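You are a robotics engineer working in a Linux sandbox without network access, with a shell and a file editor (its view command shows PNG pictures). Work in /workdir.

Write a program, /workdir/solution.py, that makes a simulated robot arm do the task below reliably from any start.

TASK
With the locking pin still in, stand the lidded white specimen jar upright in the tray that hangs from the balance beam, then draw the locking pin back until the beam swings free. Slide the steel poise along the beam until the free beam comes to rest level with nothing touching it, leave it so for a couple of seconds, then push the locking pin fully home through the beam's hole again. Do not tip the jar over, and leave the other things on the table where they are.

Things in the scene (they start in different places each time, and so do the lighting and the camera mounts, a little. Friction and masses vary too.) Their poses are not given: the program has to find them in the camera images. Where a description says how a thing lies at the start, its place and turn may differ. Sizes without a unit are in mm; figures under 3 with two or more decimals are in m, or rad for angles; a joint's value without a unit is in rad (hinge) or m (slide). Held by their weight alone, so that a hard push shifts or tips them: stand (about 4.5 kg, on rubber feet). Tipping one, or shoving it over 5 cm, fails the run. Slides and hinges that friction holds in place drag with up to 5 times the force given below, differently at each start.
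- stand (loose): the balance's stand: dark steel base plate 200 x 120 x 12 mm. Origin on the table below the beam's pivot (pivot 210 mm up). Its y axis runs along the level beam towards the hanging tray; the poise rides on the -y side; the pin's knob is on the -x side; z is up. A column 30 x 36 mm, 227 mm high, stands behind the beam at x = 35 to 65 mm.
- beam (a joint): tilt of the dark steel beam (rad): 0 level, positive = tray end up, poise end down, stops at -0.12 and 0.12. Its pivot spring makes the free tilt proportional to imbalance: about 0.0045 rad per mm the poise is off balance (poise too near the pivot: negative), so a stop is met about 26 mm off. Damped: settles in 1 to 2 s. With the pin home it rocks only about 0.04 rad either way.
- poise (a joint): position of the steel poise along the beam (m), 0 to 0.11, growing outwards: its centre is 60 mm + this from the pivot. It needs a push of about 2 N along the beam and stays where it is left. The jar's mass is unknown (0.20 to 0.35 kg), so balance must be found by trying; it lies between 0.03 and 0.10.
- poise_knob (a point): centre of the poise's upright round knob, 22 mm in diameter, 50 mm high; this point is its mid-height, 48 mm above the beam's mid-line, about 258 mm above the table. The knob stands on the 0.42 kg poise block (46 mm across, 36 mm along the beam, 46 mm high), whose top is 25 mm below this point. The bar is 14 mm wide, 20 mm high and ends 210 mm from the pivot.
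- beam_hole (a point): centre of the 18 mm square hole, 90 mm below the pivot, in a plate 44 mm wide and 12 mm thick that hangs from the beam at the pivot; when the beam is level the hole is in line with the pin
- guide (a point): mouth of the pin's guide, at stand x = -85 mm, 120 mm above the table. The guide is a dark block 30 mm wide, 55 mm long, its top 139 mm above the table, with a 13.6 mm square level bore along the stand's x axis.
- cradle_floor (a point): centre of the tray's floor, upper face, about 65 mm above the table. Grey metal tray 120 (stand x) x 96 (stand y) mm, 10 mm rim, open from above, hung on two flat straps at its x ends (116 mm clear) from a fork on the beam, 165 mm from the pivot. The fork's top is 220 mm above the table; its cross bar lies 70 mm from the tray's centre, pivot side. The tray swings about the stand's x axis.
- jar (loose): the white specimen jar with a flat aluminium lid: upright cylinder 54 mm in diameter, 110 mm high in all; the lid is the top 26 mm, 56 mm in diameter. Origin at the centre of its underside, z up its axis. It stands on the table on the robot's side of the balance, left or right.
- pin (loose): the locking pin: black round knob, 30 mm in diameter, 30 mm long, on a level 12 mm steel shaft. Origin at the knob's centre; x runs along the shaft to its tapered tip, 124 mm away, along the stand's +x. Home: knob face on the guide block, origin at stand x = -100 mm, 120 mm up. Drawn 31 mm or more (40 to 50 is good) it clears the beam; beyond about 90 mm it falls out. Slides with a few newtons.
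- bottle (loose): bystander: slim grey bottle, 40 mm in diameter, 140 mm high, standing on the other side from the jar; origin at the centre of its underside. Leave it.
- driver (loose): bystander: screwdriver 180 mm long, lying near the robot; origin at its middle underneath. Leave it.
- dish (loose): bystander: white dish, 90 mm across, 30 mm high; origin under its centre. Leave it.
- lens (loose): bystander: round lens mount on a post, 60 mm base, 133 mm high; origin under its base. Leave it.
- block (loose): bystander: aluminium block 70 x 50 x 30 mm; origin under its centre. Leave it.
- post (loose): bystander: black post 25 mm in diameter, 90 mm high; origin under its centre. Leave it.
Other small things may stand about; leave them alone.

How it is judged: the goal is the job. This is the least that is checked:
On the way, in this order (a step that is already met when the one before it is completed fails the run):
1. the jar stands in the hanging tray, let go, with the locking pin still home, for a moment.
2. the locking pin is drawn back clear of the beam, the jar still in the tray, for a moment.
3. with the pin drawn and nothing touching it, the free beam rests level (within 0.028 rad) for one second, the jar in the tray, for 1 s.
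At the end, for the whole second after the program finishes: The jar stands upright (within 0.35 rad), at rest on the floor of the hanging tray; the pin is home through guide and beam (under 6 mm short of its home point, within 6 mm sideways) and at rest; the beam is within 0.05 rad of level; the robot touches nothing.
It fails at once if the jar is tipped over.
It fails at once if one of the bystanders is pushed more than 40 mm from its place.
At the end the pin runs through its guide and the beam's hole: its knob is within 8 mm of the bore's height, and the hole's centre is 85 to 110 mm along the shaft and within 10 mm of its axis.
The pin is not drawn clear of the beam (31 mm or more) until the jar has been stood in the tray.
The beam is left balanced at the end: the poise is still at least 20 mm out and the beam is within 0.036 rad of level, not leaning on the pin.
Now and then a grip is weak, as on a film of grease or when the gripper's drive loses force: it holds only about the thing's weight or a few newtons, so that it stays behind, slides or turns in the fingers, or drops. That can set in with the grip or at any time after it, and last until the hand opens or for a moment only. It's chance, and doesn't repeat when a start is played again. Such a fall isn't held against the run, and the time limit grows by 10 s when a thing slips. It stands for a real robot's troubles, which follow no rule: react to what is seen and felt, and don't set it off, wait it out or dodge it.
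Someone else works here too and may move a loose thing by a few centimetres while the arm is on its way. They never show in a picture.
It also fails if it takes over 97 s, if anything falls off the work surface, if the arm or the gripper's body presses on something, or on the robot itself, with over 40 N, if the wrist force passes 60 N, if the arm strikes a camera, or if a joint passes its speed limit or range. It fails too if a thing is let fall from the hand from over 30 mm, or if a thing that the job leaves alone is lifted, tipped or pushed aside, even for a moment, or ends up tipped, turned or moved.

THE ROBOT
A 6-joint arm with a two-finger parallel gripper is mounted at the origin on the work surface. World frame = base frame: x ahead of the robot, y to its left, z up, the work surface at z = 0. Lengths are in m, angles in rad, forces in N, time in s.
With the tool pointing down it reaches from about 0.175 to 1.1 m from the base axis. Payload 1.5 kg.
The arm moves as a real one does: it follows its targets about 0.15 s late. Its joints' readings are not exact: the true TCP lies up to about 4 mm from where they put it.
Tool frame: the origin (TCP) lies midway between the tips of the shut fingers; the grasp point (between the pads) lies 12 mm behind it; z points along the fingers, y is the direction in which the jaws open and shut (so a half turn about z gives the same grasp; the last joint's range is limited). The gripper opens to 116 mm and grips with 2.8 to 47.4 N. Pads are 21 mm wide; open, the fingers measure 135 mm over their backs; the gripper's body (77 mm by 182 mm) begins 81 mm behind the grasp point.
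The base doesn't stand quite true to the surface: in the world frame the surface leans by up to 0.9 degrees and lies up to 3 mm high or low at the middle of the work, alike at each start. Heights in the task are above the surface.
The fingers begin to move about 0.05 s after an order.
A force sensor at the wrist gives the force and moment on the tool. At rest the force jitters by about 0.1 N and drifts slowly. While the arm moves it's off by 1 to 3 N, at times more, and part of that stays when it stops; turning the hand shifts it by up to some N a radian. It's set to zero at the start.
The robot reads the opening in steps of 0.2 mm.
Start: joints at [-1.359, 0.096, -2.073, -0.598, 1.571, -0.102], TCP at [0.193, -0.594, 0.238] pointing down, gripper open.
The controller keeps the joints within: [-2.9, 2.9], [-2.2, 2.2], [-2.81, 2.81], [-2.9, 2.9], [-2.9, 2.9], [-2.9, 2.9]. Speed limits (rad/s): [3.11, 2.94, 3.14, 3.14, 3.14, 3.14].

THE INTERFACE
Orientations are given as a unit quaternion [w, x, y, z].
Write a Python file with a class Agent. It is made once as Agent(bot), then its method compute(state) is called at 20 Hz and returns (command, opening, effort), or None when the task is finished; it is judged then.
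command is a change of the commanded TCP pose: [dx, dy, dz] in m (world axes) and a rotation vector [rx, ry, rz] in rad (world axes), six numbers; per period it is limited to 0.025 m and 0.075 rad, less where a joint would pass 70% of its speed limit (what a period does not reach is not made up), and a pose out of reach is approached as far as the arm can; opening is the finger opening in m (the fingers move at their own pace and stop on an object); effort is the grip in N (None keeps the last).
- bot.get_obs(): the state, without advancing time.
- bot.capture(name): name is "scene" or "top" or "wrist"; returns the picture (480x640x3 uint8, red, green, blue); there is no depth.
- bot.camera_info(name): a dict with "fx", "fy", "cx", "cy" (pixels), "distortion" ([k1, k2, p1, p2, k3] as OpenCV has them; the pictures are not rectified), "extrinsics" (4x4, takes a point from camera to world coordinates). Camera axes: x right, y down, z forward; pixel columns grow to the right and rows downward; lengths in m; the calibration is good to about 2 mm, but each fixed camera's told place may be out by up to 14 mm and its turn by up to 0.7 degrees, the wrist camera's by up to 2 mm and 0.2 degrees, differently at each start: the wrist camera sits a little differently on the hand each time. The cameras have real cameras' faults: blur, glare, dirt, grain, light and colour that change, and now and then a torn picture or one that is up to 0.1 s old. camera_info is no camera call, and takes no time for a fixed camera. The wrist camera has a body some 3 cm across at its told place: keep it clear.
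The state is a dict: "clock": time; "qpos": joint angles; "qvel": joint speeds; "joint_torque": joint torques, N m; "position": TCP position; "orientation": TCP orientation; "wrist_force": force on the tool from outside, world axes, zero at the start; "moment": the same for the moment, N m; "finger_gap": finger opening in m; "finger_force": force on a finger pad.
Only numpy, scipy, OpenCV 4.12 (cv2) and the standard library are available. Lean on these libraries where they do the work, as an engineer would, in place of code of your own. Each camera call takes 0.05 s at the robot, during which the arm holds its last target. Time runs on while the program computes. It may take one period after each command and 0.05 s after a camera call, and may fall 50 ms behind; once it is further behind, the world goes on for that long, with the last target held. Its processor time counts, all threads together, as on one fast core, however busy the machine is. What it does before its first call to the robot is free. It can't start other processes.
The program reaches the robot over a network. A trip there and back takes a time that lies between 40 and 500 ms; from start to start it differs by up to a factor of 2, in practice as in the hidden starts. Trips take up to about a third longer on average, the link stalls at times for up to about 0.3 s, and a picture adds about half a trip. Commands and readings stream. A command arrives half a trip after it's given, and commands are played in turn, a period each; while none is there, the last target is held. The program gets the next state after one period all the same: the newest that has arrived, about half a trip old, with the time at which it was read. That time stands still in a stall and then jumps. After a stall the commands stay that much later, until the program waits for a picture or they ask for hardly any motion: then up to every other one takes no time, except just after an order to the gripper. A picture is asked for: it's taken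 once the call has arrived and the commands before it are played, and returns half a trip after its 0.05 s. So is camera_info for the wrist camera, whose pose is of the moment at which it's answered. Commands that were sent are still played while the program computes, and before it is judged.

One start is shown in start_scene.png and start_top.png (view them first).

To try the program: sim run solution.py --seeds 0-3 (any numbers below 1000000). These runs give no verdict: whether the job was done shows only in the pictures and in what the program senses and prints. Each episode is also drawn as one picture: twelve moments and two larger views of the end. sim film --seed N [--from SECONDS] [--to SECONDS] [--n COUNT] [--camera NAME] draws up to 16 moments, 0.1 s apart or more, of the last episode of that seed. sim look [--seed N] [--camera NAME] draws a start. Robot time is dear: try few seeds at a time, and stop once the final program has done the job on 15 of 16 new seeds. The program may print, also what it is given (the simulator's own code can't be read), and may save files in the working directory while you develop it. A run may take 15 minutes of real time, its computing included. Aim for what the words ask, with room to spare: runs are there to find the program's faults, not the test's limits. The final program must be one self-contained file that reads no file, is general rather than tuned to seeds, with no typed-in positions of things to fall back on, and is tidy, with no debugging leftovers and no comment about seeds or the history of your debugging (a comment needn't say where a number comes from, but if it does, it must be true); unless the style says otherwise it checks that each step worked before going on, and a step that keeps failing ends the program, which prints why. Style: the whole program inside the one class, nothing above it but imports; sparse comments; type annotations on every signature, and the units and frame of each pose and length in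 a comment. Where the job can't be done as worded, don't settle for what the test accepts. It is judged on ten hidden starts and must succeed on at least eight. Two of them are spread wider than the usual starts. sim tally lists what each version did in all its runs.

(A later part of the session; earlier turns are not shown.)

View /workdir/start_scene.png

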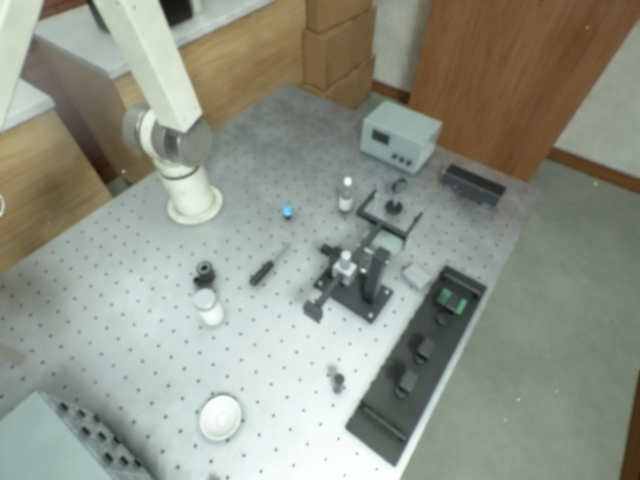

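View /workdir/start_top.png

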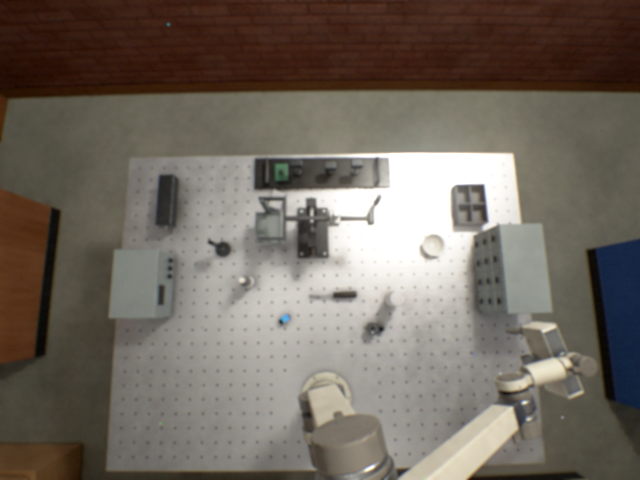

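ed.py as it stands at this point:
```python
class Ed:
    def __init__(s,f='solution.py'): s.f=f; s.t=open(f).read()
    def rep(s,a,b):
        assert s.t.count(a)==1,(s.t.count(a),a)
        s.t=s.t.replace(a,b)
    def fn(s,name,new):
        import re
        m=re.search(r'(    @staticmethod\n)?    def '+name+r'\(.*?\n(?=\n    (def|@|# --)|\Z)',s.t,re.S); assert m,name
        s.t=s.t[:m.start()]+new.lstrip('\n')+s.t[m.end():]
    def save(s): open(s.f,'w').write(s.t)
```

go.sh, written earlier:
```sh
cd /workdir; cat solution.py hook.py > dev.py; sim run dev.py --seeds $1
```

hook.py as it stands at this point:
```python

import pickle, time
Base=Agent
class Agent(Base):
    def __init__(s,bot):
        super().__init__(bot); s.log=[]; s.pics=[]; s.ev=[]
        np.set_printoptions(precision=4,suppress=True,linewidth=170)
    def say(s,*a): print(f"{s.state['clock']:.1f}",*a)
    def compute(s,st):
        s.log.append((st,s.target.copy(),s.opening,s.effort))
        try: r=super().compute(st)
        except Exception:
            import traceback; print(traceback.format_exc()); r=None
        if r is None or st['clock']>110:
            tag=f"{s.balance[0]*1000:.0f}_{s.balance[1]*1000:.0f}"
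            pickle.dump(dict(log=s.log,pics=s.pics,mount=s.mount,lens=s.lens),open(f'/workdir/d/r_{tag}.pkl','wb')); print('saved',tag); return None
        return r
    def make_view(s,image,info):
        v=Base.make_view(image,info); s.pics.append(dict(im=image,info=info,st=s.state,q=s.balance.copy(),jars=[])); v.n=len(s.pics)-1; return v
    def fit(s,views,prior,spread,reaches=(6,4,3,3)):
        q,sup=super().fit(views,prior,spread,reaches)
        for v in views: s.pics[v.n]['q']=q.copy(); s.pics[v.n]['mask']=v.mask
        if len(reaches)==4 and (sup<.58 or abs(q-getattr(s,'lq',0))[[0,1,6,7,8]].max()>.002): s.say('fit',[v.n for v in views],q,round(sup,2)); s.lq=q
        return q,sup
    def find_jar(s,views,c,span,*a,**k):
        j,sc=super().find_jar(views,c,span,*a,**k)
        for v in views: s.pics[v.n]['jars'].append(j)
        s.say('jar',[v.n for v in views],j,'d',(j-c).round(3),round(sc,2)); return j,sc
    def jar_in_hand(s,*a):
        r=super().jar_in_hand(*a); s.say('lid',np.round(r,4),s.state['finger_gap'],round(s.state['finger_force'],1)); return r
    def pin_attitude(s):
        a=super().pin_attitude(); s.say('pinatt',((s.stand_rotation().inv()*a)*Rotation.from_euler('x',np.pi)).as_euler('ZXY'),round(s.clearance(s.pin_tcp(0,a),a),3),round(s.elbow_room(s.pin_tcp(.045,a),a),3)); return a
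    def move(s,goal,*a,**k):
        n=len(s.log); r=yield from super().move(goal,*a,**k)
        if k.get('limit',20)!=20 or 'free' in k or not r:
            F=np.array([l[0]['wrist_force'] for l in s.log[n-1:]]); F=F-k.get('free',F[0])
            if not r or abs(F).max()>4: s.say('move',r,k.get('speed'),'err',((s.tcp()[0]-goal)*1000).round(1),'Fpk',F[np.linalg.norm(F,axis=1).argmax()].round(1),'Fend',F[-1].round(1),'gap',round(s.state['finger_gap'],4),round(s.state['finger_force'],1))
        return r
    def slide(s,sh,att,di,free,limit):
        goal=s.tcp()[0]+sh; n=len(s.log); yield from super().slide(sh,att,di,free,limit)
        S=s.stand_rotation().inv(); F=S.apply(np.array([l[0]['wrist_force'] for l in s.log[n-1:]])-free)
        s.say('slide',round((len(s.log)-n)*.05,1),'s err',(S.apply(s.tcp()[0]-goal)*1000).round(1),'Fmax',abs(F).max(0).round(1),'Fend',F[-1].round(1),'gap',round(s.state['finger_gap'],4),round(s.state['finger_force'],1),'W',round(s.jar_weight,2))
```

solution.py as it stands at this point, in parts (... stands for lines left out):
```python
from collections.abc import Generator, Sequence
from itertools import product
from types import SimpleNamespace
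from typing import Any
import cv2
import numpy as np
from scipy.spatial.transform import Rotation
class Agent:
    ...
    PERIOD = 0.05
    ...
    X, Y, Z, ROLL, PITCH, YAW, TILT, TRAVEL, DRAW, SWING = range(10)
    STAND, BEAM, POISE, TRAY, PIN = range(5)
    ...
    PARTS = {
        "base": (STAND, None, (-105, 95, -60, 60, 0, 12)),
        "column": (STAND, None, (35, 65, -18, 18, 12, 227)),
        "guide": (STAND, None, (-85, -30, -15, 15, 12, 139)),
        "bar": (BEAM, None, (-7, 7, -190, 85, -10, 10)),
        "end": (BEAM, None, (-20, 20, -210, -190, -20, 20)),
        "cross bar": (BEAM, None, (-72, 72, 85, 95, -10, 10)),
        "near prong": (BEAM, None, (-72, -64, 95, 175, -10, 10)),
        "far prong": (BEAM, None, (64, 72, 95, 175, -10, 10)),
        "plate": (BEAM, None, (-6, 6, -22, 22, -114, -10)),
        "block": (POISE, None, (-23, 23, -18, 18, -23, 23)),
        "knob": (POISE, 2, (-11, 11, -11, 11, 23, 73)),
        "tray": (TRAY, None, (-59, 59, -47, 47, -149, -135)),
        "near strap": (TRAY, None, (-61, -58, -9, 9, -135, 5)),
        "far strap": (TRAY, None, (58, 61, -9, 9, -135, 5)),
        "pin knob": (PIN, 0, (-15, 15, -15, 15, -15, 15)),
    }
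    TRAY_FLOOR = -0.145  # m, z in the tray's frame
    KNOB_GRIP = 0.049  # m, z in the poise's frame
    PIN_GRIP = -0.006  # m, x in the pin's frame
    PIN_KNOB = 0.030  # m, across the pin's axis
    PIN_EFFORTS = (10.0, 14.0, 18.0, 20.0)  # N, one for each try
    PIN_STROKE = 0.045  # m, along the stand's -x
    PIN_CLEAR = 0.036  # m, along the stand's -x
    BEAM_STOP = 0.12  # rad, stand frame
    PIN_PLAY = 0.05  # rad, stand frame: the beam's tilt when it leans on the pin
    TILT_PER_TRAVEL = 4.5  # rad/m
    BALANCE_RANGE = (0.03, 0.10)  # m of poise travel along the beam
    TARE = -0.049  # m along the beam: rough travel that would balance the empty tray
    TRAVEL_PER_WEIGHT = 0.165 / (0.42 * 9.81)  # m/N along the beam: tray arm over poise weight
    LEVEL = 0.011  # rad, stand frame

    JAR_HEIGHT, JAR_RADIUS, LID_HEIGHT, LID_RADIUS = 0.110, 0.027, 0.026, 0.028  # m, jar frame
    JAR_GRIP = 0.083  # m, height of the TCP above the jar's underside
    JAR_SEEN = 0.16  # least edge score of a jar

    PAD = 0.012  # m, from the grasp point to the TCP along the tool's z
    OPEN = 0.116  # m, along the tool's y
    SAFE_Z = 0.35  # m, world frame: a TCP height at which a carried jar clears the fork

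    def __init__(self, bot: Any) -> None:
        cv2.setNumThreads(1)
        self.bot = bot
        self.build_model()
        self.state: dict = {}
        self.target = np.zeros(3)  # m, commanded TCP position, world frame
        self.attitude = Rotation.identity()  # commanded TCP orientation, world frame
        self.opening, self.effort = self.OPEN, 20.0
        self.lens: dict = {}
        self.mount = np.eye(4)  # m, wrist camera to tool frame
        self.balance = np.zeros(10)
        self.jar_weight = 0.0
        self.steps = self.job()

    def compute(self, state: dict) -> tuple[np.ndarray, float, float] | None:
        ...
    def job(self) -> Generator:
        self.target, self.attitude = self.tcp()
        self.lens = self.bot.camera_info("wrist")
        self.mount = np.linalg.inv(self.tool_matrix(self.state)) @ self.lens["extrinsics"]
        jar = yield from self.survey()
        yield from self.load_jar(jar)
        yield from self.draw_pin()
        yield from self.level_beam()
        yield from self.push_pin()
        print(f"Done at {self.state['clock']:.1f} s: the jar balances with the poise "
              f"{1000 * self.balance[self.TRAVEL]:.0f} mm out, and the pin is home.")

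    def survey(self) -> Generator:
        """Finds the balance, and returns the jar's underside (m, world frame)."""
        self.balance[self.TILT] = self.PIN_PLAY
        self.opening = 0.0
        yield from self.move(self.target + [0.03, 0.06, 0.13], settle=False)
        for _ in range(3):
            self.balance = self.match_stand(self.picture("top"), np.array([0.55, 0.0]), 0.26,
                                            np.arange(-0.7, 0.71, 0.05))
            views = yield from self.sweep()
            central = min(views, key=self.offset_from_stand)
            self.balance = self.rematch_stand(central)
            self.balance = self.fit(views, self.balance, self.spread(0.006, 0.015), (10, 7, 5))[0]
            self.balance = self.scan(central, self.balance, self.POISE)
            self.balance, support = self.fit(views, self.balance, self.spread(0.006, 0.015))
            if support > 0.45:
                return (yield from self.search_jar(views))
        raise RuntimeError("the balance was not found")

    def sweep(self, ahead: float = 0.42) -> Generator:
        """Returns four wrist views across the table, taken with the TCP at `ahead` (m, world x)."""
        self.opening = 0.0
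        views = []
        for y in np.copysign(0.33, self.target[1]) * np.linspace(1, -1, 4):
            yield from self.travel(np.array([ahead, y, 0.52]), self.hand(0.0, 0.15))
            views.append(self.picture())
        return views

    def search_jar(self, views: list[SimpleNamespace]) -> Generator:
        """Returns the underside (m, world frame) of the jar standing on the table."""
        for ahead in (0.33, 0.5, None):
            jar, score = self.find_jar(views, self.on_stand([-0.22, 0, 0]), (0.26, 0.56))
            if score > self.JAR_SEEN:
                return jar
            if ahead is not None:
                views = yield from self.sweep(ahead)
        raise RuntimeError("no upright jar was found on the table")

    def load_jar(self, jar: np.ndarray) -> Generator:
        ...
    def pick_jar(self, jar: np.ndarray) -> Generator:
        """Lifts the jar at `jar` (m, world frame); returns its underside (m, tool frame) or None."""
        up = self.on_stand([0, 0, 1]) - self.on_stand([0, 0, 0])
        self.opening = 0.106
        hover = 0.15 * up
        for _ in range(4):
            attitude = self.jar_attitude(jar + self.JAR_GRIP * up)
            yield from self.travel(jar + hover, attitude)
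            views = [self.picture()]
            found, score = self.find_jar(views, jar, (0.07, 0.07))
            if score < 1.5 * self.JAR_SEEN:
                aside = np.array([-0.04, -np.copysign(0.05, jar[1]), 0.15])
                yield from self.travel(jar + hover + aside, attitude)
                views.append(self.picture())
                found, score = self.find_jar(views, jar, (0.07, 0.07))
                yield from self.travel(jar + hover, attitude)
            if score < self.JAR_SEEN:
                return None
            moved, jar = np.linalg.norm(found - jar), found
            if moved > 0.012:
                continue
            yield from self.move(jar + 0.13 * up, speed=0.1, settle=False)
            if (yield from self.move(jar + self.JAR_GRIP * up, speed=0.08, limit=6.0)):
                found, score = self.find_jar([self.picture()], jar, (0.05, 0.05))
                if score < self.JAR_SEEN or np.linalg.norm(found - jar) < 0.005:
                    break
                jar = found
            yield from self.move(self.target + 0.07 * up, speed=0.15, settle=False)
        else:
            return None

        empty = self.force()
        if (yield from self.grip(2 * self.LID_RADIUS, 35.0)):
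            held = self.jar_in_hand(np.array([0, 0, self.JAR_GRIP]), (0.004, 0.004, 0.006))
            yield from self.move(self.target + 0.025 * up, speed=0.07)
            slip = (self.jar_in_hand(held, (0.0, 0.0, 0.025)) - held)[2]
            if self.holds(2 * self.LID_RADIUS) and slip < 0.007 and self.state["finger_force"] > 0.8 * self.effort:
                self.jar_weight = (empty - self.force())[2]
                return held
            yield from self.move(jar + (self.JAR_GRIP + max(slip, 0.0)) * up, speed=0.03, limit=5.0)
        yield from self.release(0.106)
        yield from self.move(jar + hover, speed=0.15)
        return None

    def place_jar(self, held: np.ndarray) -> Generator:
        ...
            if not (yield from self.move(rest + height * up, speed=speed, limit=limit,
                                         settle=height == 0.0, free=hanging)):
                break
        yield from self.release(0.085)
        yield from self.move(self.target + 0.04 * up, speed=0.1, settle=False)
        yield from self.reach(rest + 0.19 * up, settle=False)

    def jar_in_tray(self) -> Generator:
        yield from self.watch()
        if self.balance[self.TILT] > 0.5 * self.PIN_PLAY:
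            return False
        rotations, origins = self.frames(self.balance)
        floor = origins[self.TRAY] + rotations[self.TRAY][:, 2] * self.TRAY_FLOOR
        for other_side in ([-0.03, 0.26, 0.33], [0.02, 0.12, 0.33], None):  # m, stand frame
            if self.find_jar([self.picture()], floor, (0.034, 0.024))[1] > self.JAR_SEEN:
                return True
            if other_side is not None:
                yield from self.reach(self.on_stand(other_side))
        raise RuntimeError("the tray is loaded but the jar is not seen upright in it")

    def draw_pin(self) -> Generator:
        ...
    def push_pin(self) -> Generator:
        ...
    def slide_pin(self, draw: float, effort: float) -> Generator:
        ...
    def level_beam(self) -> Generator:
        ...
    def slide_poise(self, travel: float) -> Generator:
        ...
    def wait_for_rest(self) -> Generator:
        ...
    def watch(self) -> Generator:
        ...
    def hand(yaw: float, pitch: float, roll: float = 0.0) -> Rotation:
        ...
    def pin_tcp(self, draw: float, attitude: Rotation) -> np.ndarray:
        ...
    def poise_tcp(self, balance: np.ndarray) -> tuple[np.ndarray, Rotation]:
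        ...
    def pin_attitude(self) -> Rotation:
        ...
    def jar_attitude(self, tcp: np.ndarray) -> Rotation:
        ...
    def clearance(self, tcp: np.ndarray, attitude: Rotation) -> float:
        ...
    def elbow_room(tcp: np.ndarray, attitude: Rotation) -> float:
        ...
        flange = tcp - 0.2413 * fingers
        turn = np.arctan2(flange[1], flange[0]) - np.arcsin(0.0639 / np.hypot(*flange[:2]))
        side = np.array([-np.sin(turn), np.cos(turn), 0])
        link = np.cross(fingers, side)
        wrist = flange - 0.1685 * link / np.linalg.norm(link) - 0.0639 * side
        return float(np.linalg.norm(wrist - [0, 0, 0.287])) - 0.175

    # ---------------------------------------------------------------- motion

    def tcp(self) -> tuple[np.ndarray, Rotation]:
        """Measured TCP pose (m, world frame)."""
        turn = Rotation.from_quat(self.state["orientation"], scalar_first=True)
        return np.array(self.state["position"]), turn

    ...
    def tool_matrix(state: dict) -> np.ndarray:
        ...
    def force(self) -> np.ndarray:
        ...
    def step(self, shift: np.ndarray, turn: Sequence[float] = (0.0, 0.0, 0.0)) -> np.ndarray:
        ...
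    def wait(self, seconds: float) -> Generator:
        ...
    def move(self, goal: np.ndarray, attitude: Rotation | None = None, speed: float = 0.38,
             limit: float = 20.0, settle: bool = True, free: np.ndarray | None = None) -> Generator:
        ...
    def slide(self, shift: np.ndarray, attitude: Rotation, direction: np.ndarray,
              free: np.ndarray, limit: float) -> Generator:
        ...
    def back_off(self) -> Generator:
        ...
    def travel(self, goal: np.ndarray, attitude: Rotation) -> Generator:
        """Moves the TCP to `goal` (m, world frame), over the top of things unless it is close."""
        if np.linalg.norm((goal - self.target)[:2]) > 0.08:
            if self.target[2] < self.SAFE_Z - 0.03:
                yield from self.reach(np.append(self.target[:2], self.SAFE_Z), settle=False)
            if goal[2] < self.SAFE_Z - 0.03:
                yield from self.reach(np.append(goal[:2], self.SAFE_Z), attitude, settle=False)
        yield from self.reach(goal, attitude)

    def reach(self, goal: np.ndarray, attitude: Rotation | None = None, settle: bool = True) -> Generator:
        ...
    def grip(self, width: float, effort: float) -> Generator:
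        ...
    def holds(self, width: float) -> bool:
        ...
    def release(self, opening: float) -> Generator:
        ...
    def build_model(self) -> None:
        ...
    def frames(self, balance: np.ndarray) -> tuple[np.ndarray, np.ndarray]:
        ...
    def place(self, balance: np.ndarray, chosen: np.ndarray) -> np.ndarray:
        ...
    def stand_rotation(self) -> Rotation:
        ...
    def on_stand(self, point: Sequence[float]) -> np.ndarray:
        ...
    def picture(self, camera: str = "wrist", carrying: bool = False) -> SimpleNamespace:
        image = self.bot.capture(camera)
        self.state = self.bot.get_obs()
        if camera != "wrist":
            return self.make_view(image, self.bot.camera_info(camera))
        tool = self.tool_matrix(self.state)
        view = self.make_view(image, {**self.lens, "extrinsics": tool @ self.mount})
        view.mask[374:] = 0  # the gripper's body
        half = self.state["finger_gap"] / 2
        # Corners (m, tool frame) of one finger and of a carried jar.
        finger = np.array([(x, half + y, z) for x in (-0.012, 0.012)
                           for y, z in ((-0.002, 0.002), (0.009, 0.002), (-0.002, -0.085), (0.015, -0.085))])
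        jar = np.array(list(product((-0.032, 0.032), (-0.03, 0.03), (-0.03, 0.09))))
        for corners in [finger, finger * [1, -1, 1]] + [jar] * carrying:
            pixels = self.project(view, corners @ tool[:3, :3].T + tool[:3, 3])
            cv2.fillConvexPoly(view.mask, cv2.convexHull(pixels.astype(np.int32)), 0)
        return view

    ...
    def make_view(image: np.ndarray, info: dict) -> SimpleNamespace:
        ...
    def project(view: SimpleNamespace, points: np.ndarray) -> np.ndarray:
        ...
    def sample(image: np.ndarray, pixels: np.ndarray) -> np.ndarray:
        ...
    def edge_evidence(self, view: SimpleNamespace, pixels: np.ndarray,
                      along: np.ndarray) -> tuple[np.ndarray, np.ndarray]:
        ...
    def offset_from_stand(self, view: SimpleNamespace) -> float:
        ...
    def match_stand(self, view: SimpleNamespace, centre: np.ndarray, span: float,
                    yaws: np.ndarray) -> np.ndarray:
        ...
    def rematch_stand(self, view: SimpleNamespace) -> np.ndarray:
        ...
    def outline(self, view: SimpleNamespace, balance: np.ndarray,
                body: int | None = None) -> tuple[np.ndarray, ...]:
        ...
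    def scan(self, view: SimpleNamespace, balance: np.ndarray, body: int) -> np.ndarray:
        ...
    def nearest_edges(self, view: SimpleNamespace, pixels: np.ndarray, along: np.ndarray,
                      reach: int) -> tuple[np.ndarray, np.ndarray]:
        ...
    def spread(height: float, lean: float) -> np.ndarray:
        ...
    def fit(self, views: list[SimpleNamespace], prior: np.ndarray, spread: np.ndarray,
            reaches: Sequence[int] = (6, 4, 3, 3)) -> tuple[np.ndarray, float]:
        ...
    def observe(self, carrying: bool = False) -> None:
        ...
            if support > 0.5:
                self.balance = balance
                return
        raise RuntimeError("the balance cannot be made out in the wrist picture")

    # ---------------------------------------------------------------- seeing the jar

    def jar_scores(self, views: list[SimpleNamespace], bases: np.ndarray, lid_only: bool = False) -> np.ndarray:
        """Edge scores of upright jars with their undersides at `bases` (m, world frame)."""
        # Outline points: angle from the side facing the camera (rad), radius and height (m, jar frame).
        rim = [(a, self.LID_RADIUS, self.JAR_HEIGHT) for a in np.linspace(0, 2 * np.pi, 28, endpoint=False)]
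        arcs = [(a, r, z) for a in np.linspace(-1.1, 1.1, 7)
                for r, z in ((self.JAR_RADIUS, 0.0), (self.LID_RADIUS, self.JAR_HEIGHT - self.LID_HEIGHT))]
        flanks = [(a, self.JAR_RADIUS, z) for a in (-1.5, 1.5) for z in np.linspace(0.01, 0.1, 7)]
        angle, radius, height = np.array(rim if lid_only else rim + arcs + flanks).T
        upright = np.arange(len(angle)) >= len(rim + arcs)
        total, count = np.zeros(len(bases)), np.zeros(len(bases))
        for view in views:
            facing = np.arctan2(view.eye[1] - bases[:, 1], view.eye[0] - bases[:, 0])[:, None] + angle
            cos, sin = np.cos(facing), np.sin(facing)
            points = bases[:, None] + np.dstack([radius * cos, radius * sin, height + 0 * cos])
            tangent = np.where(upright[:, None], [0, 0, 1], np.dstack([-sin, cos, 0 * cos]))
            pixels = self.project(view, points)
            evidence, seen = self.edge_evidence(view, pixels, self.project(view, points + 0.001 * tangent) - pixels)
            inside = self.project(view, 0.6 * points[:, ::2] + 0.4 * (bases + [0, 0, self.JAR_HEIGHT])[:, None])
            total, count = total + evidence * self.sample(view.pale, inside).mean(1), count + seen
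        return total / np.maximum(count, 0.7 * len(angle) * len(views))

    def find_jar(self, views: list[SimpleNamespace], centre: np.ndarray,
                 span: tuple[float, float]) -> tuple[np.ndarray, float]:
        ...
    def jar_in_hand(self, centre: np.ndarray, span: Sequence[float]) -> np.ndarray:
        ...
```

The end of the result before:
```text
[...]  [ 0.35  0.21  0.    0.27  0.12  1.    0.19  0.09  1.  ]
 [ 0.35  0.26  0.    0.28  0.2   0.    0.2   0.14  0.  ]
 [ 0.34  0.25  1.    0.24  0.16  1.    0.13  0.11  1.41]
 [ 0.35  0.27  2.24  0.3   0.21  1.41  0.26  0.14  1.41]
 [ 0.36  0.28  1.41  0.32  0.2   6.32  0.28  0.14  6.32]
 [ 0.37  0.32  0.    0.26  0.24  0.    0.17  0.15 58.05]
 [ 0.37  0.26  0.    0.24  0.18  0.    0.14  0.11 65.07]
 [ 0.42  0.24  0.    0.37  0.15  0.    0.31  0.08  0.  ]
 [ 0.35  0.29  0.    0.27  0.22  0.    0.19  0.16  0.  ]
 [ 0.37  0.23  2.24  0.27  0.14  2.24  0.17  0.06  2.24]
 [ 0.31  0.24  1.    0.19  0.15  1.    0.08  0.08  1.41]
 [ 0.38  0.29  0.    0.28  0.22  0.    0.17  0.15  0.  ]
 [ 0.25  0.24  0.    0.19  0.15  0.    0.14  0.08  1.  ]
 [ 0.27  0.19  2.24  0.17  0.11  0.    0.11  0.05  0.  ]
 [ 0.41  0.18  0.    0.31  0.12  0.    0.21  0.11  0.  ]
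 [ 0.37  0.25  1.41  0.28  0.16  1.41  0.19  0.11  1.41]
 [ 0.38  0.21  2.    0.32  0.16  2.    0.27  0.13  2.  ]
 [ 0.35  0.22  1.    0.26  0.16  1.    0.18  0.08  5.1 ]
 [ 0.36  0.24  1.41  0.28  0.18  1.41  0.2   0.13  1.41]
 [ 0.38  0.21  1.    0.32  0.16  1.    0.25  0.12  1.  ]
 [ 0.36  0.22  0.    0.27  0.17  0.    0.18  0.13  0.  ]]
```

```bash
cd /workdir; cat > e2.py <<'E'
from ed import Ed
e=Ed()
e.rep('''        jar = yield from self.survey()
        yield from self.load_jar(jar)
''','''        views = yield from self.survey()
        yield from self.load_jar(views)
''')
e.rep('''"""Finds the balance, and returns the jar's underside (m, world frame)."""''','''"""Finds the balance, and returns the wrist views of the table."""''')
e.rep("return (yield from self.search_jar(views))","return views")
i=e.t.index("    def search_jar"); j=e.t.index("    def jar_in_tray")
e.t=e.t[:i]+'''    def load_jar(self, views: list[SimpleNamespace]) -> Generator:
        for ahead in (0.42, 0.35, None):  # m, world x
            for jar in self.jar_candidates(views):
                lean = yield from self.pick_jar(jar)
                if lean is not None:
                    yield from self.place_jar(lean)
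                    if (yield from self.jar_in_tray()):
                        return
                    print("The jar is not in the tray.")
                    break
            if ahead is not None:
                views = yield from self.sweep(ahead)
        raise RuntimeError("no upright jar could be picked up and stood in the tray")

    def pick_jar(self, jar: np.ndarray) -> Generator:
        """Lifts the jar standing near `jar` (m, world frame); returns the hand's pitch, or None."""
        for _ in range(5):
            attitude, lean = self.jar_attitude(jar)
            back = self.retreat(attitude)
            yield from self.travel(self.jar_tcp(jar, attitude) + back, attitude)
            self.opening = 0.106
            views = [self.picture()]
            found, score = self.find_jar(views, jar, 0.06)
            if score < self.JAR_SURE:
                aside = np.append(jar[:2] + [-0.06, -np.copysign(0.1, jar[1])], self.SAFE_Z)
                yield from self.travel(aside, self.hand(0.0, 0.2))
                found, score = self.find_jar(views + [self.picture()], jar, 0.06)
                if score < self.JAR_SEEN:
                    return None
                yield from self.travel(self.jar_tcp(jar, attitude) + back, attitude)
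            moved, jar = np.linalg.norm(found - jar), found
            if moved > 0.012:
                continue
            grasp = self.jar_tcp(jar, attitude)
            if ((yield from self.move(grasp + 0.7 * back, speed=0.1, limit=6.0, settle=False))
                    and (yield from self.move(grasp, speed=0.08, limit=6.0))):
                found, score = self.find_jar([self.picture()], jar, 0.05)
                if score > self.JAR_SEEN:
                    moved, jar = np.linalg.norm(found - jar), found
                if moved < 0.007 and (yield from self.lift_jar(jar, back)):
                    return lean
            yield from self.move(self.target + back, speed=0.15, settle=False)
        return None

    def lift_jar(self, jar: np.ndarray, back: np.ndarray) -> Generator:
        """Grips the jar at `jar` and takes it along `back` (m, world frame); returns whether it came."""
        empty, grasp = self.force(), self.target
        position, attitude = self.tcp()
        if (yield from self.grip(2 * self.LID_RADIUS, 35.0)):
            self.held = attitude.inv().apply(jar - position) * [1, 0, 1]
            self.held_seen = self.jar_in_hand(self.held, 0.004, 0.006)
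            yield from self.move(grasp + back * 0.025 / back[2], speed=0.07)
            slip = self.slip()
            if slip < 0.007 and self.holds(2 * self.LID_RADIUS) and self.state["finger_force"] > 0.8 * self.effort:
                self.jar_weight = (empty - self.force())[2]
                yield from self.move(grasp + back, speed=0.15, settle=False)
                return True
            print("The jar slips; setting it down.")
            if self.holds(2 * self.LID_RADIUS):
                yield from self.move(self.target - [0, 0, 0.025 - slip], speed=0.025, limit=5.0)
        yield from self.release(0.106)
        return False

    def place_jar(self, lean: float) -> Generator:
        """Carries the jar to the tray and lets go; a hand pitched by `lean` leans out of the fork."""
        turn = self.hand(-np.sign(lean) * np.pi / 2, lean)
        yield from self.travel(self.on_stand([0, 0.165, self.SAFE_Z]), self.stand_rotation() * turn)
        if not self.holds(2 * self.LID_RADIUS):
            yield from self.release(0.078)
            return
        self.observe(carrying=True)
        slip, hanging = self.slip(), self.force()
        attitude, up = self.stand_rotation() * turn, self.stand_rotation().apply([0, 0, 1])
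        floor = 0.21 + self.TRAY_FLOOR - 0.165 * self.PIN_PLAY  # m, stand z, once the tray is loaded
        rest = self.on_stand([0, 0.165, floor]) - attitude.apply(self.held)
        yield from self.move(rest + 0.19 * up, attitude, speed=0.15, settle=False)
        for height, speed, limit in ((slip + 0.03, 0.2, 8.0), (slip + 0.004, 0.04, 5.0), (0.0, 0.015, 4.5)):
            if not (yield from self.move(rest + height * up, speed=speed, limit=limit,
                                         settle=height == 0.0, free=hanging)):
                break
        yield from self.release(0.08)
        yield from self.move(self.target + 0.04 * up, speed=0.1, settle=False)
        yield from self.reach(rest + 0.19 * up, settle=False)

'''+e.t[j:]
e.rep("floor, (0.034, 0.024))[1] > self.JAR_SEEN","floor, 0.032)[1] > 0.8 * self.JAR_SEEN")
e.rep("    JAR_GRIP = 0.083  # m, height of the TCP above the jar's underside\n    JAR_SEEN = 0.16  # least edge score of a jar\n",
"    JAR_GRIP = 0.095  # m, z in the jar's frame\n    JAR_SEEN, JAR_SURE = 0.21, 0.28  # edge scores of a likely and of a plain jar\n")
e.rep("        self.jar_weight = 0.0\n","        self.jar_weight = 0.0\n        # The carried jar's underside (m, tool frame): as gripped, and as its lid showed it then.\n        self.held, self.held_seen = np.zeros(3), np.zeros(3)\n")
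i=e.t.index("    def pin_attitude"); j=e.t.index("    # ---------------------------------------------------------------- motion")
e.t=e.t[:i]+'''    def jar_tcp(self, jar: np.ndarray, attitude: Rotation) -> np.ndarray:
        """TCP that grips the lid of the jar whose underside is at `jar` (m, world frame)."""
        return jar + self.stand_rotation().apply([0, 0, self.JAR_GRIP]) + attitude.apply([0, 0, self.PAD])

    @staticmethod
    def retreat(attitude: Rotation) -> np.ndarray:
        """Way back (m, world frame) from the jar to where the hand can go straight up."""
        fingers = attitude.apply([0, 0, 1])
        return -fingers * (0.067 + 0.06 * np.hypot(*fingers[:2]))

    def pin_attitude(self) -> Rotation:
        """Leans the hand away from the fork as far as the folded elbow allows (world frame)."""
        options = []
        for pitch, roll in product(np.arange(-0.15, 0.36, 0.05), np.arange(0.0, 0.31, 0.06)):
            attitude = self.stand_rotation() * self.hand(0.0, pitch, roll)
            room = min(self.clearance(self.pin_tcp(0.0, attitude), attitude), 0.025)
            lack = min(self.arm_room(self.pin_tcp(self.PIN_STROKE, attitude), attitude), 0.0)
            options.append((room + 3 * lack - 0.01 * (abs(pitch) + 2 * roll), len(options), attitude))
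        return max(options)[-1]

    def jar_attitude(self, jar: np.ndarray) -> tuple[Rotation, float]:
        """The most upright hand, and its pitch, that gets past the balance to `jar` (m, world frame)."""
        turns = [(0.3 * yaw, 0.0) for yaw in range(-5, 6)]
        turns += [(0.3 * yaw, 0.1 * pitch) for yaw in range(-2, 3) for pitch in range(-11, 12) if abs(pitch) > 2]
        best = (-np.inf, self.attitude, 0.0)
        for _, yaw, pitch in sorted((0.15 * abs(y) + max(p, -1.3 * p), y, p) for y, p in turns):
            attitude = self.stand_rotation() * self.hand(yaw, pitch)
            grasp, back = self.jar_tcp(jar, attitude), self.retreat(attitude)
            path = (grasp, grasp + 0.5 * back, grasp + back, grasp + back + [0, 0, 0.07])
            room = min(self.clearance(tcp, attitude, 0.106) for tcp in path)
            room += 3 * min(*(self.arm_room(tcp, attitude) for tcp in path), 0.0)
            if room > best[0]:
                best = (room, attitude, pitch)
            if room > 0.02:
                break
        if best[0] < 0.006:
            raise RuntimeError("the jar stands where the hand cannot get at it")
        return best[1:]

    def clearance(self, tcp: np.ndarray, attitude: Rotation, opening: float | None = None) -> float:
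        """Gap (m) from the balance to the hand at `tcp` (m, world frame); fingers count if `opening` (m) is given."""
        points = attitude.inv().apply(self.place(self.balance, np.arange(len(self.body))) - tcp)
        # Middles and half sizes (m, tool frame) of the body, the camera and the fingers.
        boxes = [([0, 0, -0.17], [0.039, 0.091, 0.077]), (self.mount[:3, 3], [0.017] * 3)]
        if opening is not None:
            boxes.append(([0, 0, -0.047], [0.008, opening / 2 + 0.005, 0.042]))
        gaps = [np.abs(points - middle) - half for middle, half in boxes]
        return min((np.linalg.norm(np.maximum(g, 0), axis=1) + np.minimum(g.max(1), 0)).min() for g in gaps)

    @staticmethod
    def arm_room(tcp: np.ndarray, attitude: Rotation) -> float:
        """Margin (m) of the wrist from a fully folded elbow and from low things, at `tcp` (m, world frame)."""
        fingers = attitude.apply([0, 0, 1])
        flange = tcp - 0.2413 * fingers
        turn = np.arctan2(flange[1], flange[0]) - np.arcsin(0.0639 / max(np.hypot(*flange[:2]), 0.07))
        side = np.array([-np.sin(turn), np.cos(turn), 0])
        link = np.cross(fingers, side)
        wrist = flange - 0.1685 * link / np.linalg.norm(link) - 0.0639 * side
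        return float(min(np.linalg.norm(wrist - [0, 0, 0.287]) - 0.175, wrist[2] - 0.18))

'''+e.t[j:]
e.rep("        if np.linalg.norm((goal - self.target)[:2]) > 0.08:\n","        if np.linalg.norm((goal - self.target)[:2]) > 0.05 or (attitude * self.attitude.inv()).magnitude() > 0.2:\n")
e.rep('''        jar = np.array(list(product((-0.032, 0.032), (-0.03, 0.03), (-0.03, 0.09))))
        for corners in [finger, finger * [1, -1, 1]] + [jar] * carrying:
            pixels = self.project(view, corners @ tool[:3, :3].T + tool[:3, 3])
            cv2.fillConvexPoly(view.mask, cv2.convexHull(pixels.astype(np.int32)), 0)
        return view
''','''        jar = self.held + np.array(list(product((-0.03, 0.03), (-0.03, 0.03), (0.0, 0.115)))) @ tool[:3, :3]
        for corners in [finger, finger * [1, -1, 1]] + [jar] * carrying:
            self.hide(view, corners @ tool[:3, :3].T + tool[:3, 3])
        return view

    def hide(self, view: SimpleNamespace, corners: np.ndarray) -> None:
        """Masks out the convex thing with these `corners` (m, world frame)."""
        cv2.fillConvexPoly(view.mask, cv2.convexHull(self.project(view, corners).astype(np.int32)), 0)
''')
i=e.t.index("    def jar_scores")
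e.t=e.t[:i]+'''    def jar_scores(self, views: list[SimpleNamespace], bases: np.ndarray, lid_only: bool = False,
                   pale: bool = False) -> np.ndarray:
        """Edge scores of upright jars with their undersides at `bases` (m, world frame).

        With `pale`, dark lids count for less; close up the lid may mirror the dark hand.
        """
        # Outline points: angle from the side facing the camera (rad), radius and height (m, jar frame).
        rim = [(a, self.LID_RADIUS, self.JAR_HEIGHT) for a in np.linspace(0, 2 * np.pi, 28, endpoint=False)]
        arcs = [(a, r, z) for a in np.linspace(-1.1, 1.1, 7)
                for r, z in ((self.JAR_RADIUS, 0.0), (self.LID_RADIUS, self.JAR_HEIGHT - self.LID_HEIGHT))]
        flanks = [(a, self.JAR_RADIUS, z) for a in (-1.5, 1.5) for z in np.linspace(0.01, 0.1, 7)]
        angle, radius, height = np.array(rim if lid_only else rim + arcs + flanks).T
        upright = np.arange(len(angle)) >= len(rim + arcs)
        total, count = np.zeros(len(bases)), np.zeros(len(bases))
        for view in views:
            facing = np.arctan2(view.eye[1] - bases[:, 1], view.eye[0] - bases[:, 0])[:, None] + angle
            cos, sin = np.cos(facing), np.sin(facing)
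            points = bases[:, None] + np.dstack([radius * cos, radius * sin, height + 0 * cos])
            tangent = np.where(upright[:, None], [0, 0, 1], np.dstack([-sin, cos, 0 * cos]))
            pixels = self.project(view, points)
            evidence, seen = self.edge_evidence(view, pixels, self.project(view, points + 0.001 * tangent) - pixels)
            if pale:
                lid = pixels[:, :len(rim):2]
                lid = 0.6 * lid + 0.4 * lid.mean(1, keepdims=True)
                shown = self.sample(view.mask, lid)
                evidence *= ((self.sample(view.pale, lid) * shown).sum(1) + 0.5) / (shown.sum(1) + 0.5)
            total, count = total + evidence, count + seen
        whole = len(angle) * len(views)
        return total / np.sqrt(np.maximum(count, 0.25 * whole) * whole)

    def plane_grid(self, centre: np.ndarray, span: Sequence[float], cell: float) -> np.ndarray:
        """Points (m, world frame) `cell` apart within `span` (m, stand x and y) of `centre`."""
        grid = list(product(*(np.arange(-s, s + cell / 2, cell) for s in span), [0.0]))
        return centre + self.stand_rotation().apply(grid)

    def jar_candidates(self, views: list[SimpleNamespace]) -> list[np.ndarray]:
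        """Likeliest places (m, world frame) of the jar's underside on the table, the best first."""
        rotations, origins = self.frames(self.balance)
        cube = np.array(list(product((-1, 1), repeat=3)))
        for view, (index, (body, _, _)) in product(views, list(enumerate(self.PARTS.values()))[1:]):
            corners = self.middles[index] + cube * (self.halves[index] + 0.003)
            self.hide(view, corners @ rotations[body].T + origins[body])
        bases = self.plane_grid(self.on_stand([-0.2, 0, 0]), (0.28, 0.6), 0.004)
        bases = bases[(bases[:, 0] > 0.15) & (np.abs(bases[:, 1]) < 0.55)]
        scores = np.concatenate([self.jar_scores(views, part, pale=True) for part in np.array_split(bases, 64)])
        peaks = []
        for _ in range(8):
            peak = bases[scores.argmax()]
            scores[np.linalg.norm(bases - peak, axis=1) < 0.03] = 0
            near = self.plane_grid(peak, (0.004, 0.004), 0.001)
            fine = self.jar_scores(views, near, pale=True)
            peaks.append((fine.max(), len(peaks), near[fine.argmax()]))
        return [place for score, _, place in sorted(peaks, reverse=True)[:3] if score > 0.6 * self.JAR_SEEN]

    def find_jar(self, views: list[SimpleNamespace], centre: np.ndarray, span: float) -> tuple[np.ndarray, float]:
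        """Underside and score of the best jar within `span` of `centre` (m, world frame)."""
        bases = self.plane_grid(centre, (span, span), 0.0015)
        scores = np.concatenate([self.jar_scores(views, part) for part in np.array_split(bases, 8)])
        bases = np.vstack([self.plane_grid(base, (0.0005, 0.0005), 0.0005) for base in bases[np.argsort(scores)[-20:]]])
        scores = self.jar_scores(views, bases)
        return bases[scores.argmax()], float(scores.max())

    def jar_in_hand(self, centre: np.ndarray, across: float, along: float) -> np.ndarray:
        """The gripped jar's underside, judged by its lid, near `centre` (m, tool frame).

        It is sought within `across` (m, world x and y) and `along` (m, world z).
        """
        view = self.picture()
        position, attitude = self.tcp()
        grid = np.array(list(product(*(np.arange(-s, s + 0.0005, 0.001) for s in (across, across, along)))))
        scores = self.jar_scores([view], position + attitude.apply(centre) + grid, lid_only=True)
        return centre + attitude.inv().apply(grid[scores.argmax()])

    def slip(self) -> float:
        """How far (m, world z) the jar has slid down in the fingers since it was gripped."""
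        shift = self.jar_in_hand(self.held_seen, 0.0, 0.025) - self.held_seen
        return max(-self.attitude.apply(shift)[2], 0.0)
'''
e.rep("            self.opening = 0.106\n            views","            views")
e.rep('''        for _ in range(5):
            attitude, lean''','''        self.opening = 0.106
        for _ in range(5):
            attitude, lean''')
e.rep("            yield from self.release(0.078)\n","            yield from self.release(0.08)\n")
e.save()
h=Ed('hook.py'); h.t+='''    def jar_candidates(s,views):
        r=super().jar_candidates(views); s.say('cands',*[j[:2].round(3) for j in r],'stand',s.stand_rotation().inv().apply(r[0]-s.balance[:3]).round(3) if r else None)
        for v in views: s.pics[v.n]['jars']+=r
        return r
    def jar_attitude(s,j):
        a,l=super().jar_attitude(j); e=((s.stand_rotation().inv()*a)*Rotation.from_euler('x',np.pi)).as_euler('ZXY')
        if abs(e).max()>.01: s.say('jaratt',e.round(2),round(s.clearance(s.jar_tcp(j,a),a,.106),3))
        return a,l
'''
h.rep('s.elbow_room','s.arm_room'); h.save()
E
python3 e2.py && bash go.sh 27,24,15,18 | grep -v -e pinatt -e drawn
```

```text
seed 27: ran (97.6 s, 3.17 s of it while the program computed)
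  peaks (forces smoothed over 0.04 s; joint_speed as a share of its limit): {'wrist_N': 18.96, 'joint_speed': 0.52}; upsets: ['jar was moved 32 mm at 11.5 s']
  printed:
    7.6 fit [1, 2, 3, 4] [ 0.5158 -0.13    0.0022 -0.0063 -0.015  -0.0659  0.0515  0.0174 -0.0002  0.0062] 0.71
    7.6 cands [ 0.504 -0.272] [ 0.44  -0.124] [0.417 0.225] stand [-0.002 -0.142  0.   ]
    7.6 jaratt [-0. -0.  1.] 0.025
    12.5 jar [5] [ 0.4703 -0.2498  0.0024] d [-0.034  0.022 -0.001] 0.41
    12.5 jaratt [-0.  -0.  -0.6] 0.022
    17.0 jar [6] [ 0.4788 -0.2498  0.0025] d [ 0.009 -0.     0.   ] 0.42
    19.2 jar [7] [ 0.4775 -0.2477  0.0025] d [-0.001  0.002 -0.   ] 0.25
    20.2 lid [-0.0554  0.0027  0.0733] 0.055555 35.0
    21.3 lid [-0.0612  0.0026  0.0814] 0.055555 35.0
    The jar slips; setting it down.
    23.7 jaratt [-0.  -0.  -0.6] 0.02
    24.6 jar [10] [ 0.4612 -0.2512  0.0023] d [-0.016 -0.003 -0.   ] 0.47
    24.6 jaratt [-0.  -0.  -0.5] 0.028
    25.6 jar [11] [ 0.4607 -0.2506  0.0023] d [-0.     0.001 -0.   ] 0.45
    27.6 jar [12] [ 0.4598 -0.2501  0.0022] d [-0.001  0.001 -0.   ] 0.25
    28.7 lid [-0.046   0.001   0.0698] 0.055555 35.0
    29.9 lid [-0.0479  0.001   0.0733] 0.055555 35.0
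    34.0 fit [15] [ 0.5146 -0.1272  0.0025 -0.0062 -0.0153 -0.0681  0.0516  0.0175 -0.0002  0.0059] 0.7
    34.1 lid [-0.0464  0.001   0.0707] 0.055555 35.0
    41.3 fit [17] [ 0.5158 -0.1291  0.0044 -0.0063 -0.0153 -0.0656 -0.0564  0.0172 -0.0005  0.0246] 0.68
    41.5 jar [18] [0.5235 0.0314 0.0591] d [-0.003 -0.008  0.   ] 0.34
    46.5 slide 2.2 s err [0.3 0.1 1.6] Fmax [1.8 6.  4.5] Fend [ 0.2 -0.2 -1.2] gap 0.0297 10.0 W 2.73
    48.8 fit [19] [ 0.5163 -0.1292  0.0054 -0.0065 -0.0154 -0.066  -0.121   0.0167  0.047   0.0218] 0.72
    54.4 slide 1.9 s err [0.  0.3 0.3] Fmax [5.9 8.3 5.2] Fend [ 3.4  7.6 -5. ] gap 0.0217 12.1 W 2.73
    56.9 fit [21] [ 0.5156 -0.1287  0.004  -0.0067 -0.0153 -0.066   0.0019  0.064   0.0465  0.0223] 0.69
    65.2 slide 2.0 s err [-1.5  0.7 -0. ] Fmax [14.6  3.2 12.1] Fend [-14.6   2.5  12.1] gap 0.0297 10.1 W 2.73
    67.5 fit [24] [ 0.5155 -0.1292  0.0041 -0.007  -0.0151 -0.0659  0.0027  0.064   0.03    0.0227] 0.67
    The pin is not home yet.
    The grip is weak.
    The grip is weak.
    The grip is weak.
    76.7 fit [25] [ 0.5158 -0.1295  0.0046 -0.0071 -0.015  -0.0664  0.0016  0.064   0.0368  0.0221] 0.65
    The pin is not home yet.
    The grip is weak.
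    The grip is weak.
    The grip is weak.
    The pin is not home yet.
    The grip is weak.
    The grip is weak.
    The grip is weak.
    The pin is not home yet.
    Stopped at 96.0 s: the pin could not be pushed home
    saved 516_-130
seed 24: ran (73.13 s, 2.65 s of it while the program computed)
  peaks (forces smoothed over 0.04 s; joint_speed as a share of its limit): {'wrist_N': 19.58, 'joint_speed': 0.39}; upsets: ['jar was moved 35 mm at 11.8 s']
  printed:
    8.0 fit [1, 2, 3, 4] [ 0.5454 -0.1047  0.0031 -0.002  -0.0162 -0.0007  0.0578  0.0141 -0.0004 -0.0021] 0.67
    8.0 cands [ 0.486 -0.272] [ 0.551 -0.242] [0.427 0.287] stand [-0.059 -0.167 -0.   ]
    8.0 jaratt [-0.  -0.  -0.3] 0.023
    12.9 jar [5] [ 0.4533 -0.2847  0.002 ] d [-0.033 -0.013 -0.001] 0.16
    15.1 jar [5, 6] [ 0.4543 -0.2852  0.002 ] d [-0.032 -0.013 -0.   ] 0.26
    20.0 jar [7] [ 0.4762 -0.3352  0.0024] d [ 0.022 -0.05   0.   ] 0.16
    22.2 jar [7, 8] [ 0.4538 -0.2872  0.002 ] d [-0.001 -0.002 -0.   ] 0.26
    26.1 jar [9] [ 0.4543 -0.2867  0.002 ] d [0.001 0.    0.   ] 0.25
    27.2 lid [-0.0024 -0.002   0.0885] 0.055349999999999996 35.0
    28.3 lid [-0.0024 -0.002   0.0885] 0.055349999999999996 35.0
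    31.6 lid [-0.0024 -0.002   0.0875] 0.055349999999999996 35.0
    37.5 fit [14] [ 0.5453 -0.1044  0.0041 -0.002  -0.0169  0.0014 -0.0567  0.014   0.0001 -0.0077] 0.73
    37.7 jar [15] [0.5451 0.0618 0.0594] d [0.001 0.003 0.   ] 0.26
    42.5 slide 1.9 s err [ 0.1 -0.1  0.9] Fmax [1.2 2.  2.3] Fend [ 0.2  0.7 -0.7] gap 0.0299 9.9 W 2.63
    44.8 fit [16] [ 0.5462 -0.1047  0.0058 -0.0022 -0.017   0.0014 -0.1221  0.0139  0.0464 -0.0105] 0.76
    50.6 slide 2.3 s err [-0.2 -0.7 -0.6] Fmax [ 6.  10.3  6.2] Fend [ 4.6  9.4 -6.2] gap 0.0217 12.0 W 2.63
    53.4 fit [18] [ 0.5455 -0.1044  0.0044 -0.0024 -0.0171  0.0002  0.0385  0.0565  0.0462 -0.0061] 0.71
    58.5 slide 1.6 s err [ 0.2 -0.6 -0.3] Fmax [5.3 9.6 5.8] Fend [-2.3 -9.6  5.8] gap 0.0217 12.1 W 2.63
    61.1 fit [20] [ 0.5453 -0.1045  0.0042 -0.0027 -0.0171  0.0004 -0.0042  0.047   0.0463 -0.007 ] 0.74
    69.3 slide 2.1 s err [-1.2 -0.3  0.3] Fmax [13.8  1.8  9.7] Fend [-13.8  -1.8   9.7] gap 0.0297 10.0 W 2.63
    71.6 fit [23] [ 0.5455 -0.1047  0.0048 -0.0032 -0.0171  0.0007 -0.0045  0.0469 -0.0001 -0.0072] 0.74
    Done at 71.6 s: the jar balances with the poise 47 mm out, and the pin is home.
    saved 545_-105
seed 15: ran (60.45 s, 2.55 s of it while the program computed)
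  peaks (forces smoothed over 0.04 s; joint_speed as a share of its limit): {'wrist_N': 18.71, 'joint_speed': 0.37}
  printed:
    8.2 fit [1, 2, 3, 4] [ 0.6159 -0.0064  0.005  -0.0011 -0.0105 -0.1682  0.0497  0.0185 -0.0001  0.0088] 0.69
    8.2 cands [0.278 0.333] [ 0.444 -0.237] [ 0.58  -0.373] stand [-0.39   0.278 -0.   ]
    12.2 jar [5] [0.2771 0.3341 0.0006] d [-0.001  0.001 -0.   ] 0.41
    13.9 jar [6] [0.2766 0.3342 0.0006] d [-0.  0. -0.] 0.34
    15.1 lid [-0.0009 -0.003   0.0875] 0.055555 35.0
    16.2 lid [-0.0009 -0.003   0.0875] 0.055555 35.0
    19.6 lid [-0.0009 -0.003   0.0885] 0.055555 35.0
    25.8 fit [11] [ 0.6163 -0.0055  0.0071 -0.0008 -0.0113 -0.1673 -0.0544  0.0179 -0.0004 -0.0036] 0.68
    26.2 jar [12] [0.6452 0.1547 0.063 ] d [ 0.002 -0.002  0.   ] 0.27
    31.0 slide 1.9 s err [-0.  -0.1  0.9] Fmax [0.8 1.7 1.2] Fend [ 0.1  1.  -0.8] gap 0.0297 9.9 W 2.36
    33.6 fit [13] [ 0.6167 -0.0055  0.0078 -0.0007 -0.0115 -0.1681 -0.1209  0.0175  0.0466 -0.0033] 0.7
    38.6 slide 1.4 s err [ 0.3 -0.9  2.1] Fmax [4.9 5.7 5.7] Fend [ 3.4  4.4 -5.7] gap 0.0217 12.1 W 2.36
    41.3 fit [15] [ 0.6163 -0.0044  0.0064 -0.0006 -0.0119 -0.1645  0.0157  0.0517  0.0472 -0.0029] 0.66
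    41.9 fit [16] [ 0.6167 -0.0051  0.0069 -0.0005 -0.012  -0.1666  0.0132  0.0519  0.0472 -0.0024] 0.64
    45.8 slide 1.1 s err [ 0.2 -0.4 -0.5] Fmax [2.3 5.2 4.5] Fend [-2.2 -4.9  4.1] gap 0.0217 12.1 W 2.36
    48.3 fit [17] [ 0.6165 -0.0052  0.0063 -0.0005 -0.0122 -0.1669 -0.0084  0.0469  0.0474 -0.0026] 0.66
    56.5 slide 2.1 s err [-2.1 -0.2  0. ] Fmax [14.6  2.7 11.7] Fend [-14.6  -1.9  11.7] gap 0.0297 10.0 W 2.36
    59.0 fit [20] [ 0.6167 -0.0052  0.007  -0.0004 -0.0125 -0.1663 -0.0083  0.0468  0.     -0.0029] 0.65
    Done at 59.0 s: the jar balances with the poise 47 mm out, and the pin is home.
    saved 617_-5
seed 18: ran (60.28 s, 2.27 s of it while the program computed)
  peaks (forces smoothed over 0.04 s; joint_speed as a share of its limit): {'wrist_N': 19.32, 'joint_speed': 0.39}; upsets: ['jar was moved 35 mm at 11.0 s']
  printed:
    8.2 fit [1, 2, 3, 4] [ 0.5482 -0.0169  0.0035 -0.0003 -0.0182 -0.1553  0.0469  0.0032  0.0007  0.0015] 0.66
    8.2 cands [0.4   0.276] [ 0.535 -0.348] [0.472 0.005] stand [-0.192  0.266  0.   ]
    11.7 jar [5] [0.4259 0.2882 0.0003] d [0.026 0.013 0.   ] 0.32
    12.5 jar [6] [0.4265 0.2891 0.0003] d [0.001 0.001 0.   ] 0.44
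    14.4 jar [7] [0.426  0.2891 0.0003] d [-0.  0. -0.] 0.37
    15.5 lid [-0.0036 -0.0005  0.0893] 0.055555 35.0
    16.6 lid [-0.0036 -0.0005  0.0893] 0.055555 35.0
    19.6 lid [-0.0036 -0.0005  0.0903] 0.055555 35.0
    25.7 fit [12] [ 0.5477 -0.0164  0.0052  0.0001 -0.0186 -0.1559 -0.0585  0.0019 -0.0003  0.0209] 0.69
    26.0 jar [13] [0.5747 0.1431 0.0607] d [ 0.002 -0.006  0.   ] 0.37
    30.7 slide 1.9 s err [-0.   0.5  0.6] Fmax [1.9 4.  2.9] Fend [ 0.  -0.  -1.3] gap 0.0297 10.0 W 2.46
    33.1 fit [14] [ 0.548  -0.0155  0.0064  0.0002 -0.0187 -0.1548 -0.1219  0.0013  0.0469  0.0155] 0.74
    38.4 slide 1.8 s err [0.1 1.1 3. ] Fmax [7.9 5.  6.5] Fend [ 7.9  4.2 -6.5] gap 0.0217 12.2 W 2.46
    41.0 fit [16] [ 0.5477 -0.0152  0.0049 -0.0002 -0.0192 -0.1564  0.0333  0.0519  0.0474  0.0212] 0.69
    45.8 slide 1.2 s err [ 0.3 -0.3  0.1] Fmax [5.8 4.9 3.4] Fend [-4.4 -4.3  3.4] gap 0.0217 12.0 W 2.46
    48.3 fit [18] [ 0.5477 -0.0157  0.0048 -0.0006 -0.0196 -0.1574  0.0011  0.0447  0.0469  0.0237] 0.71
    56.5 slide 1.9 s err [-2.   0.6 -0.2] Fmax [14.6  2.1 12. ] Fend [-14.6  -0.3  11.9] gap 0.0297 10.0 W 2.46
    58.8 fit [21] [ 0.5481 -0.0161  0.0052 -0.0009 -0.0202 -0.1556  0.0038  0.0444  0.      0.0229] 0.68
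    Done at 58.8 s: the jar balances with the poise 44 mm out, and the pin is home.
    saved 548_-16
4 run
```

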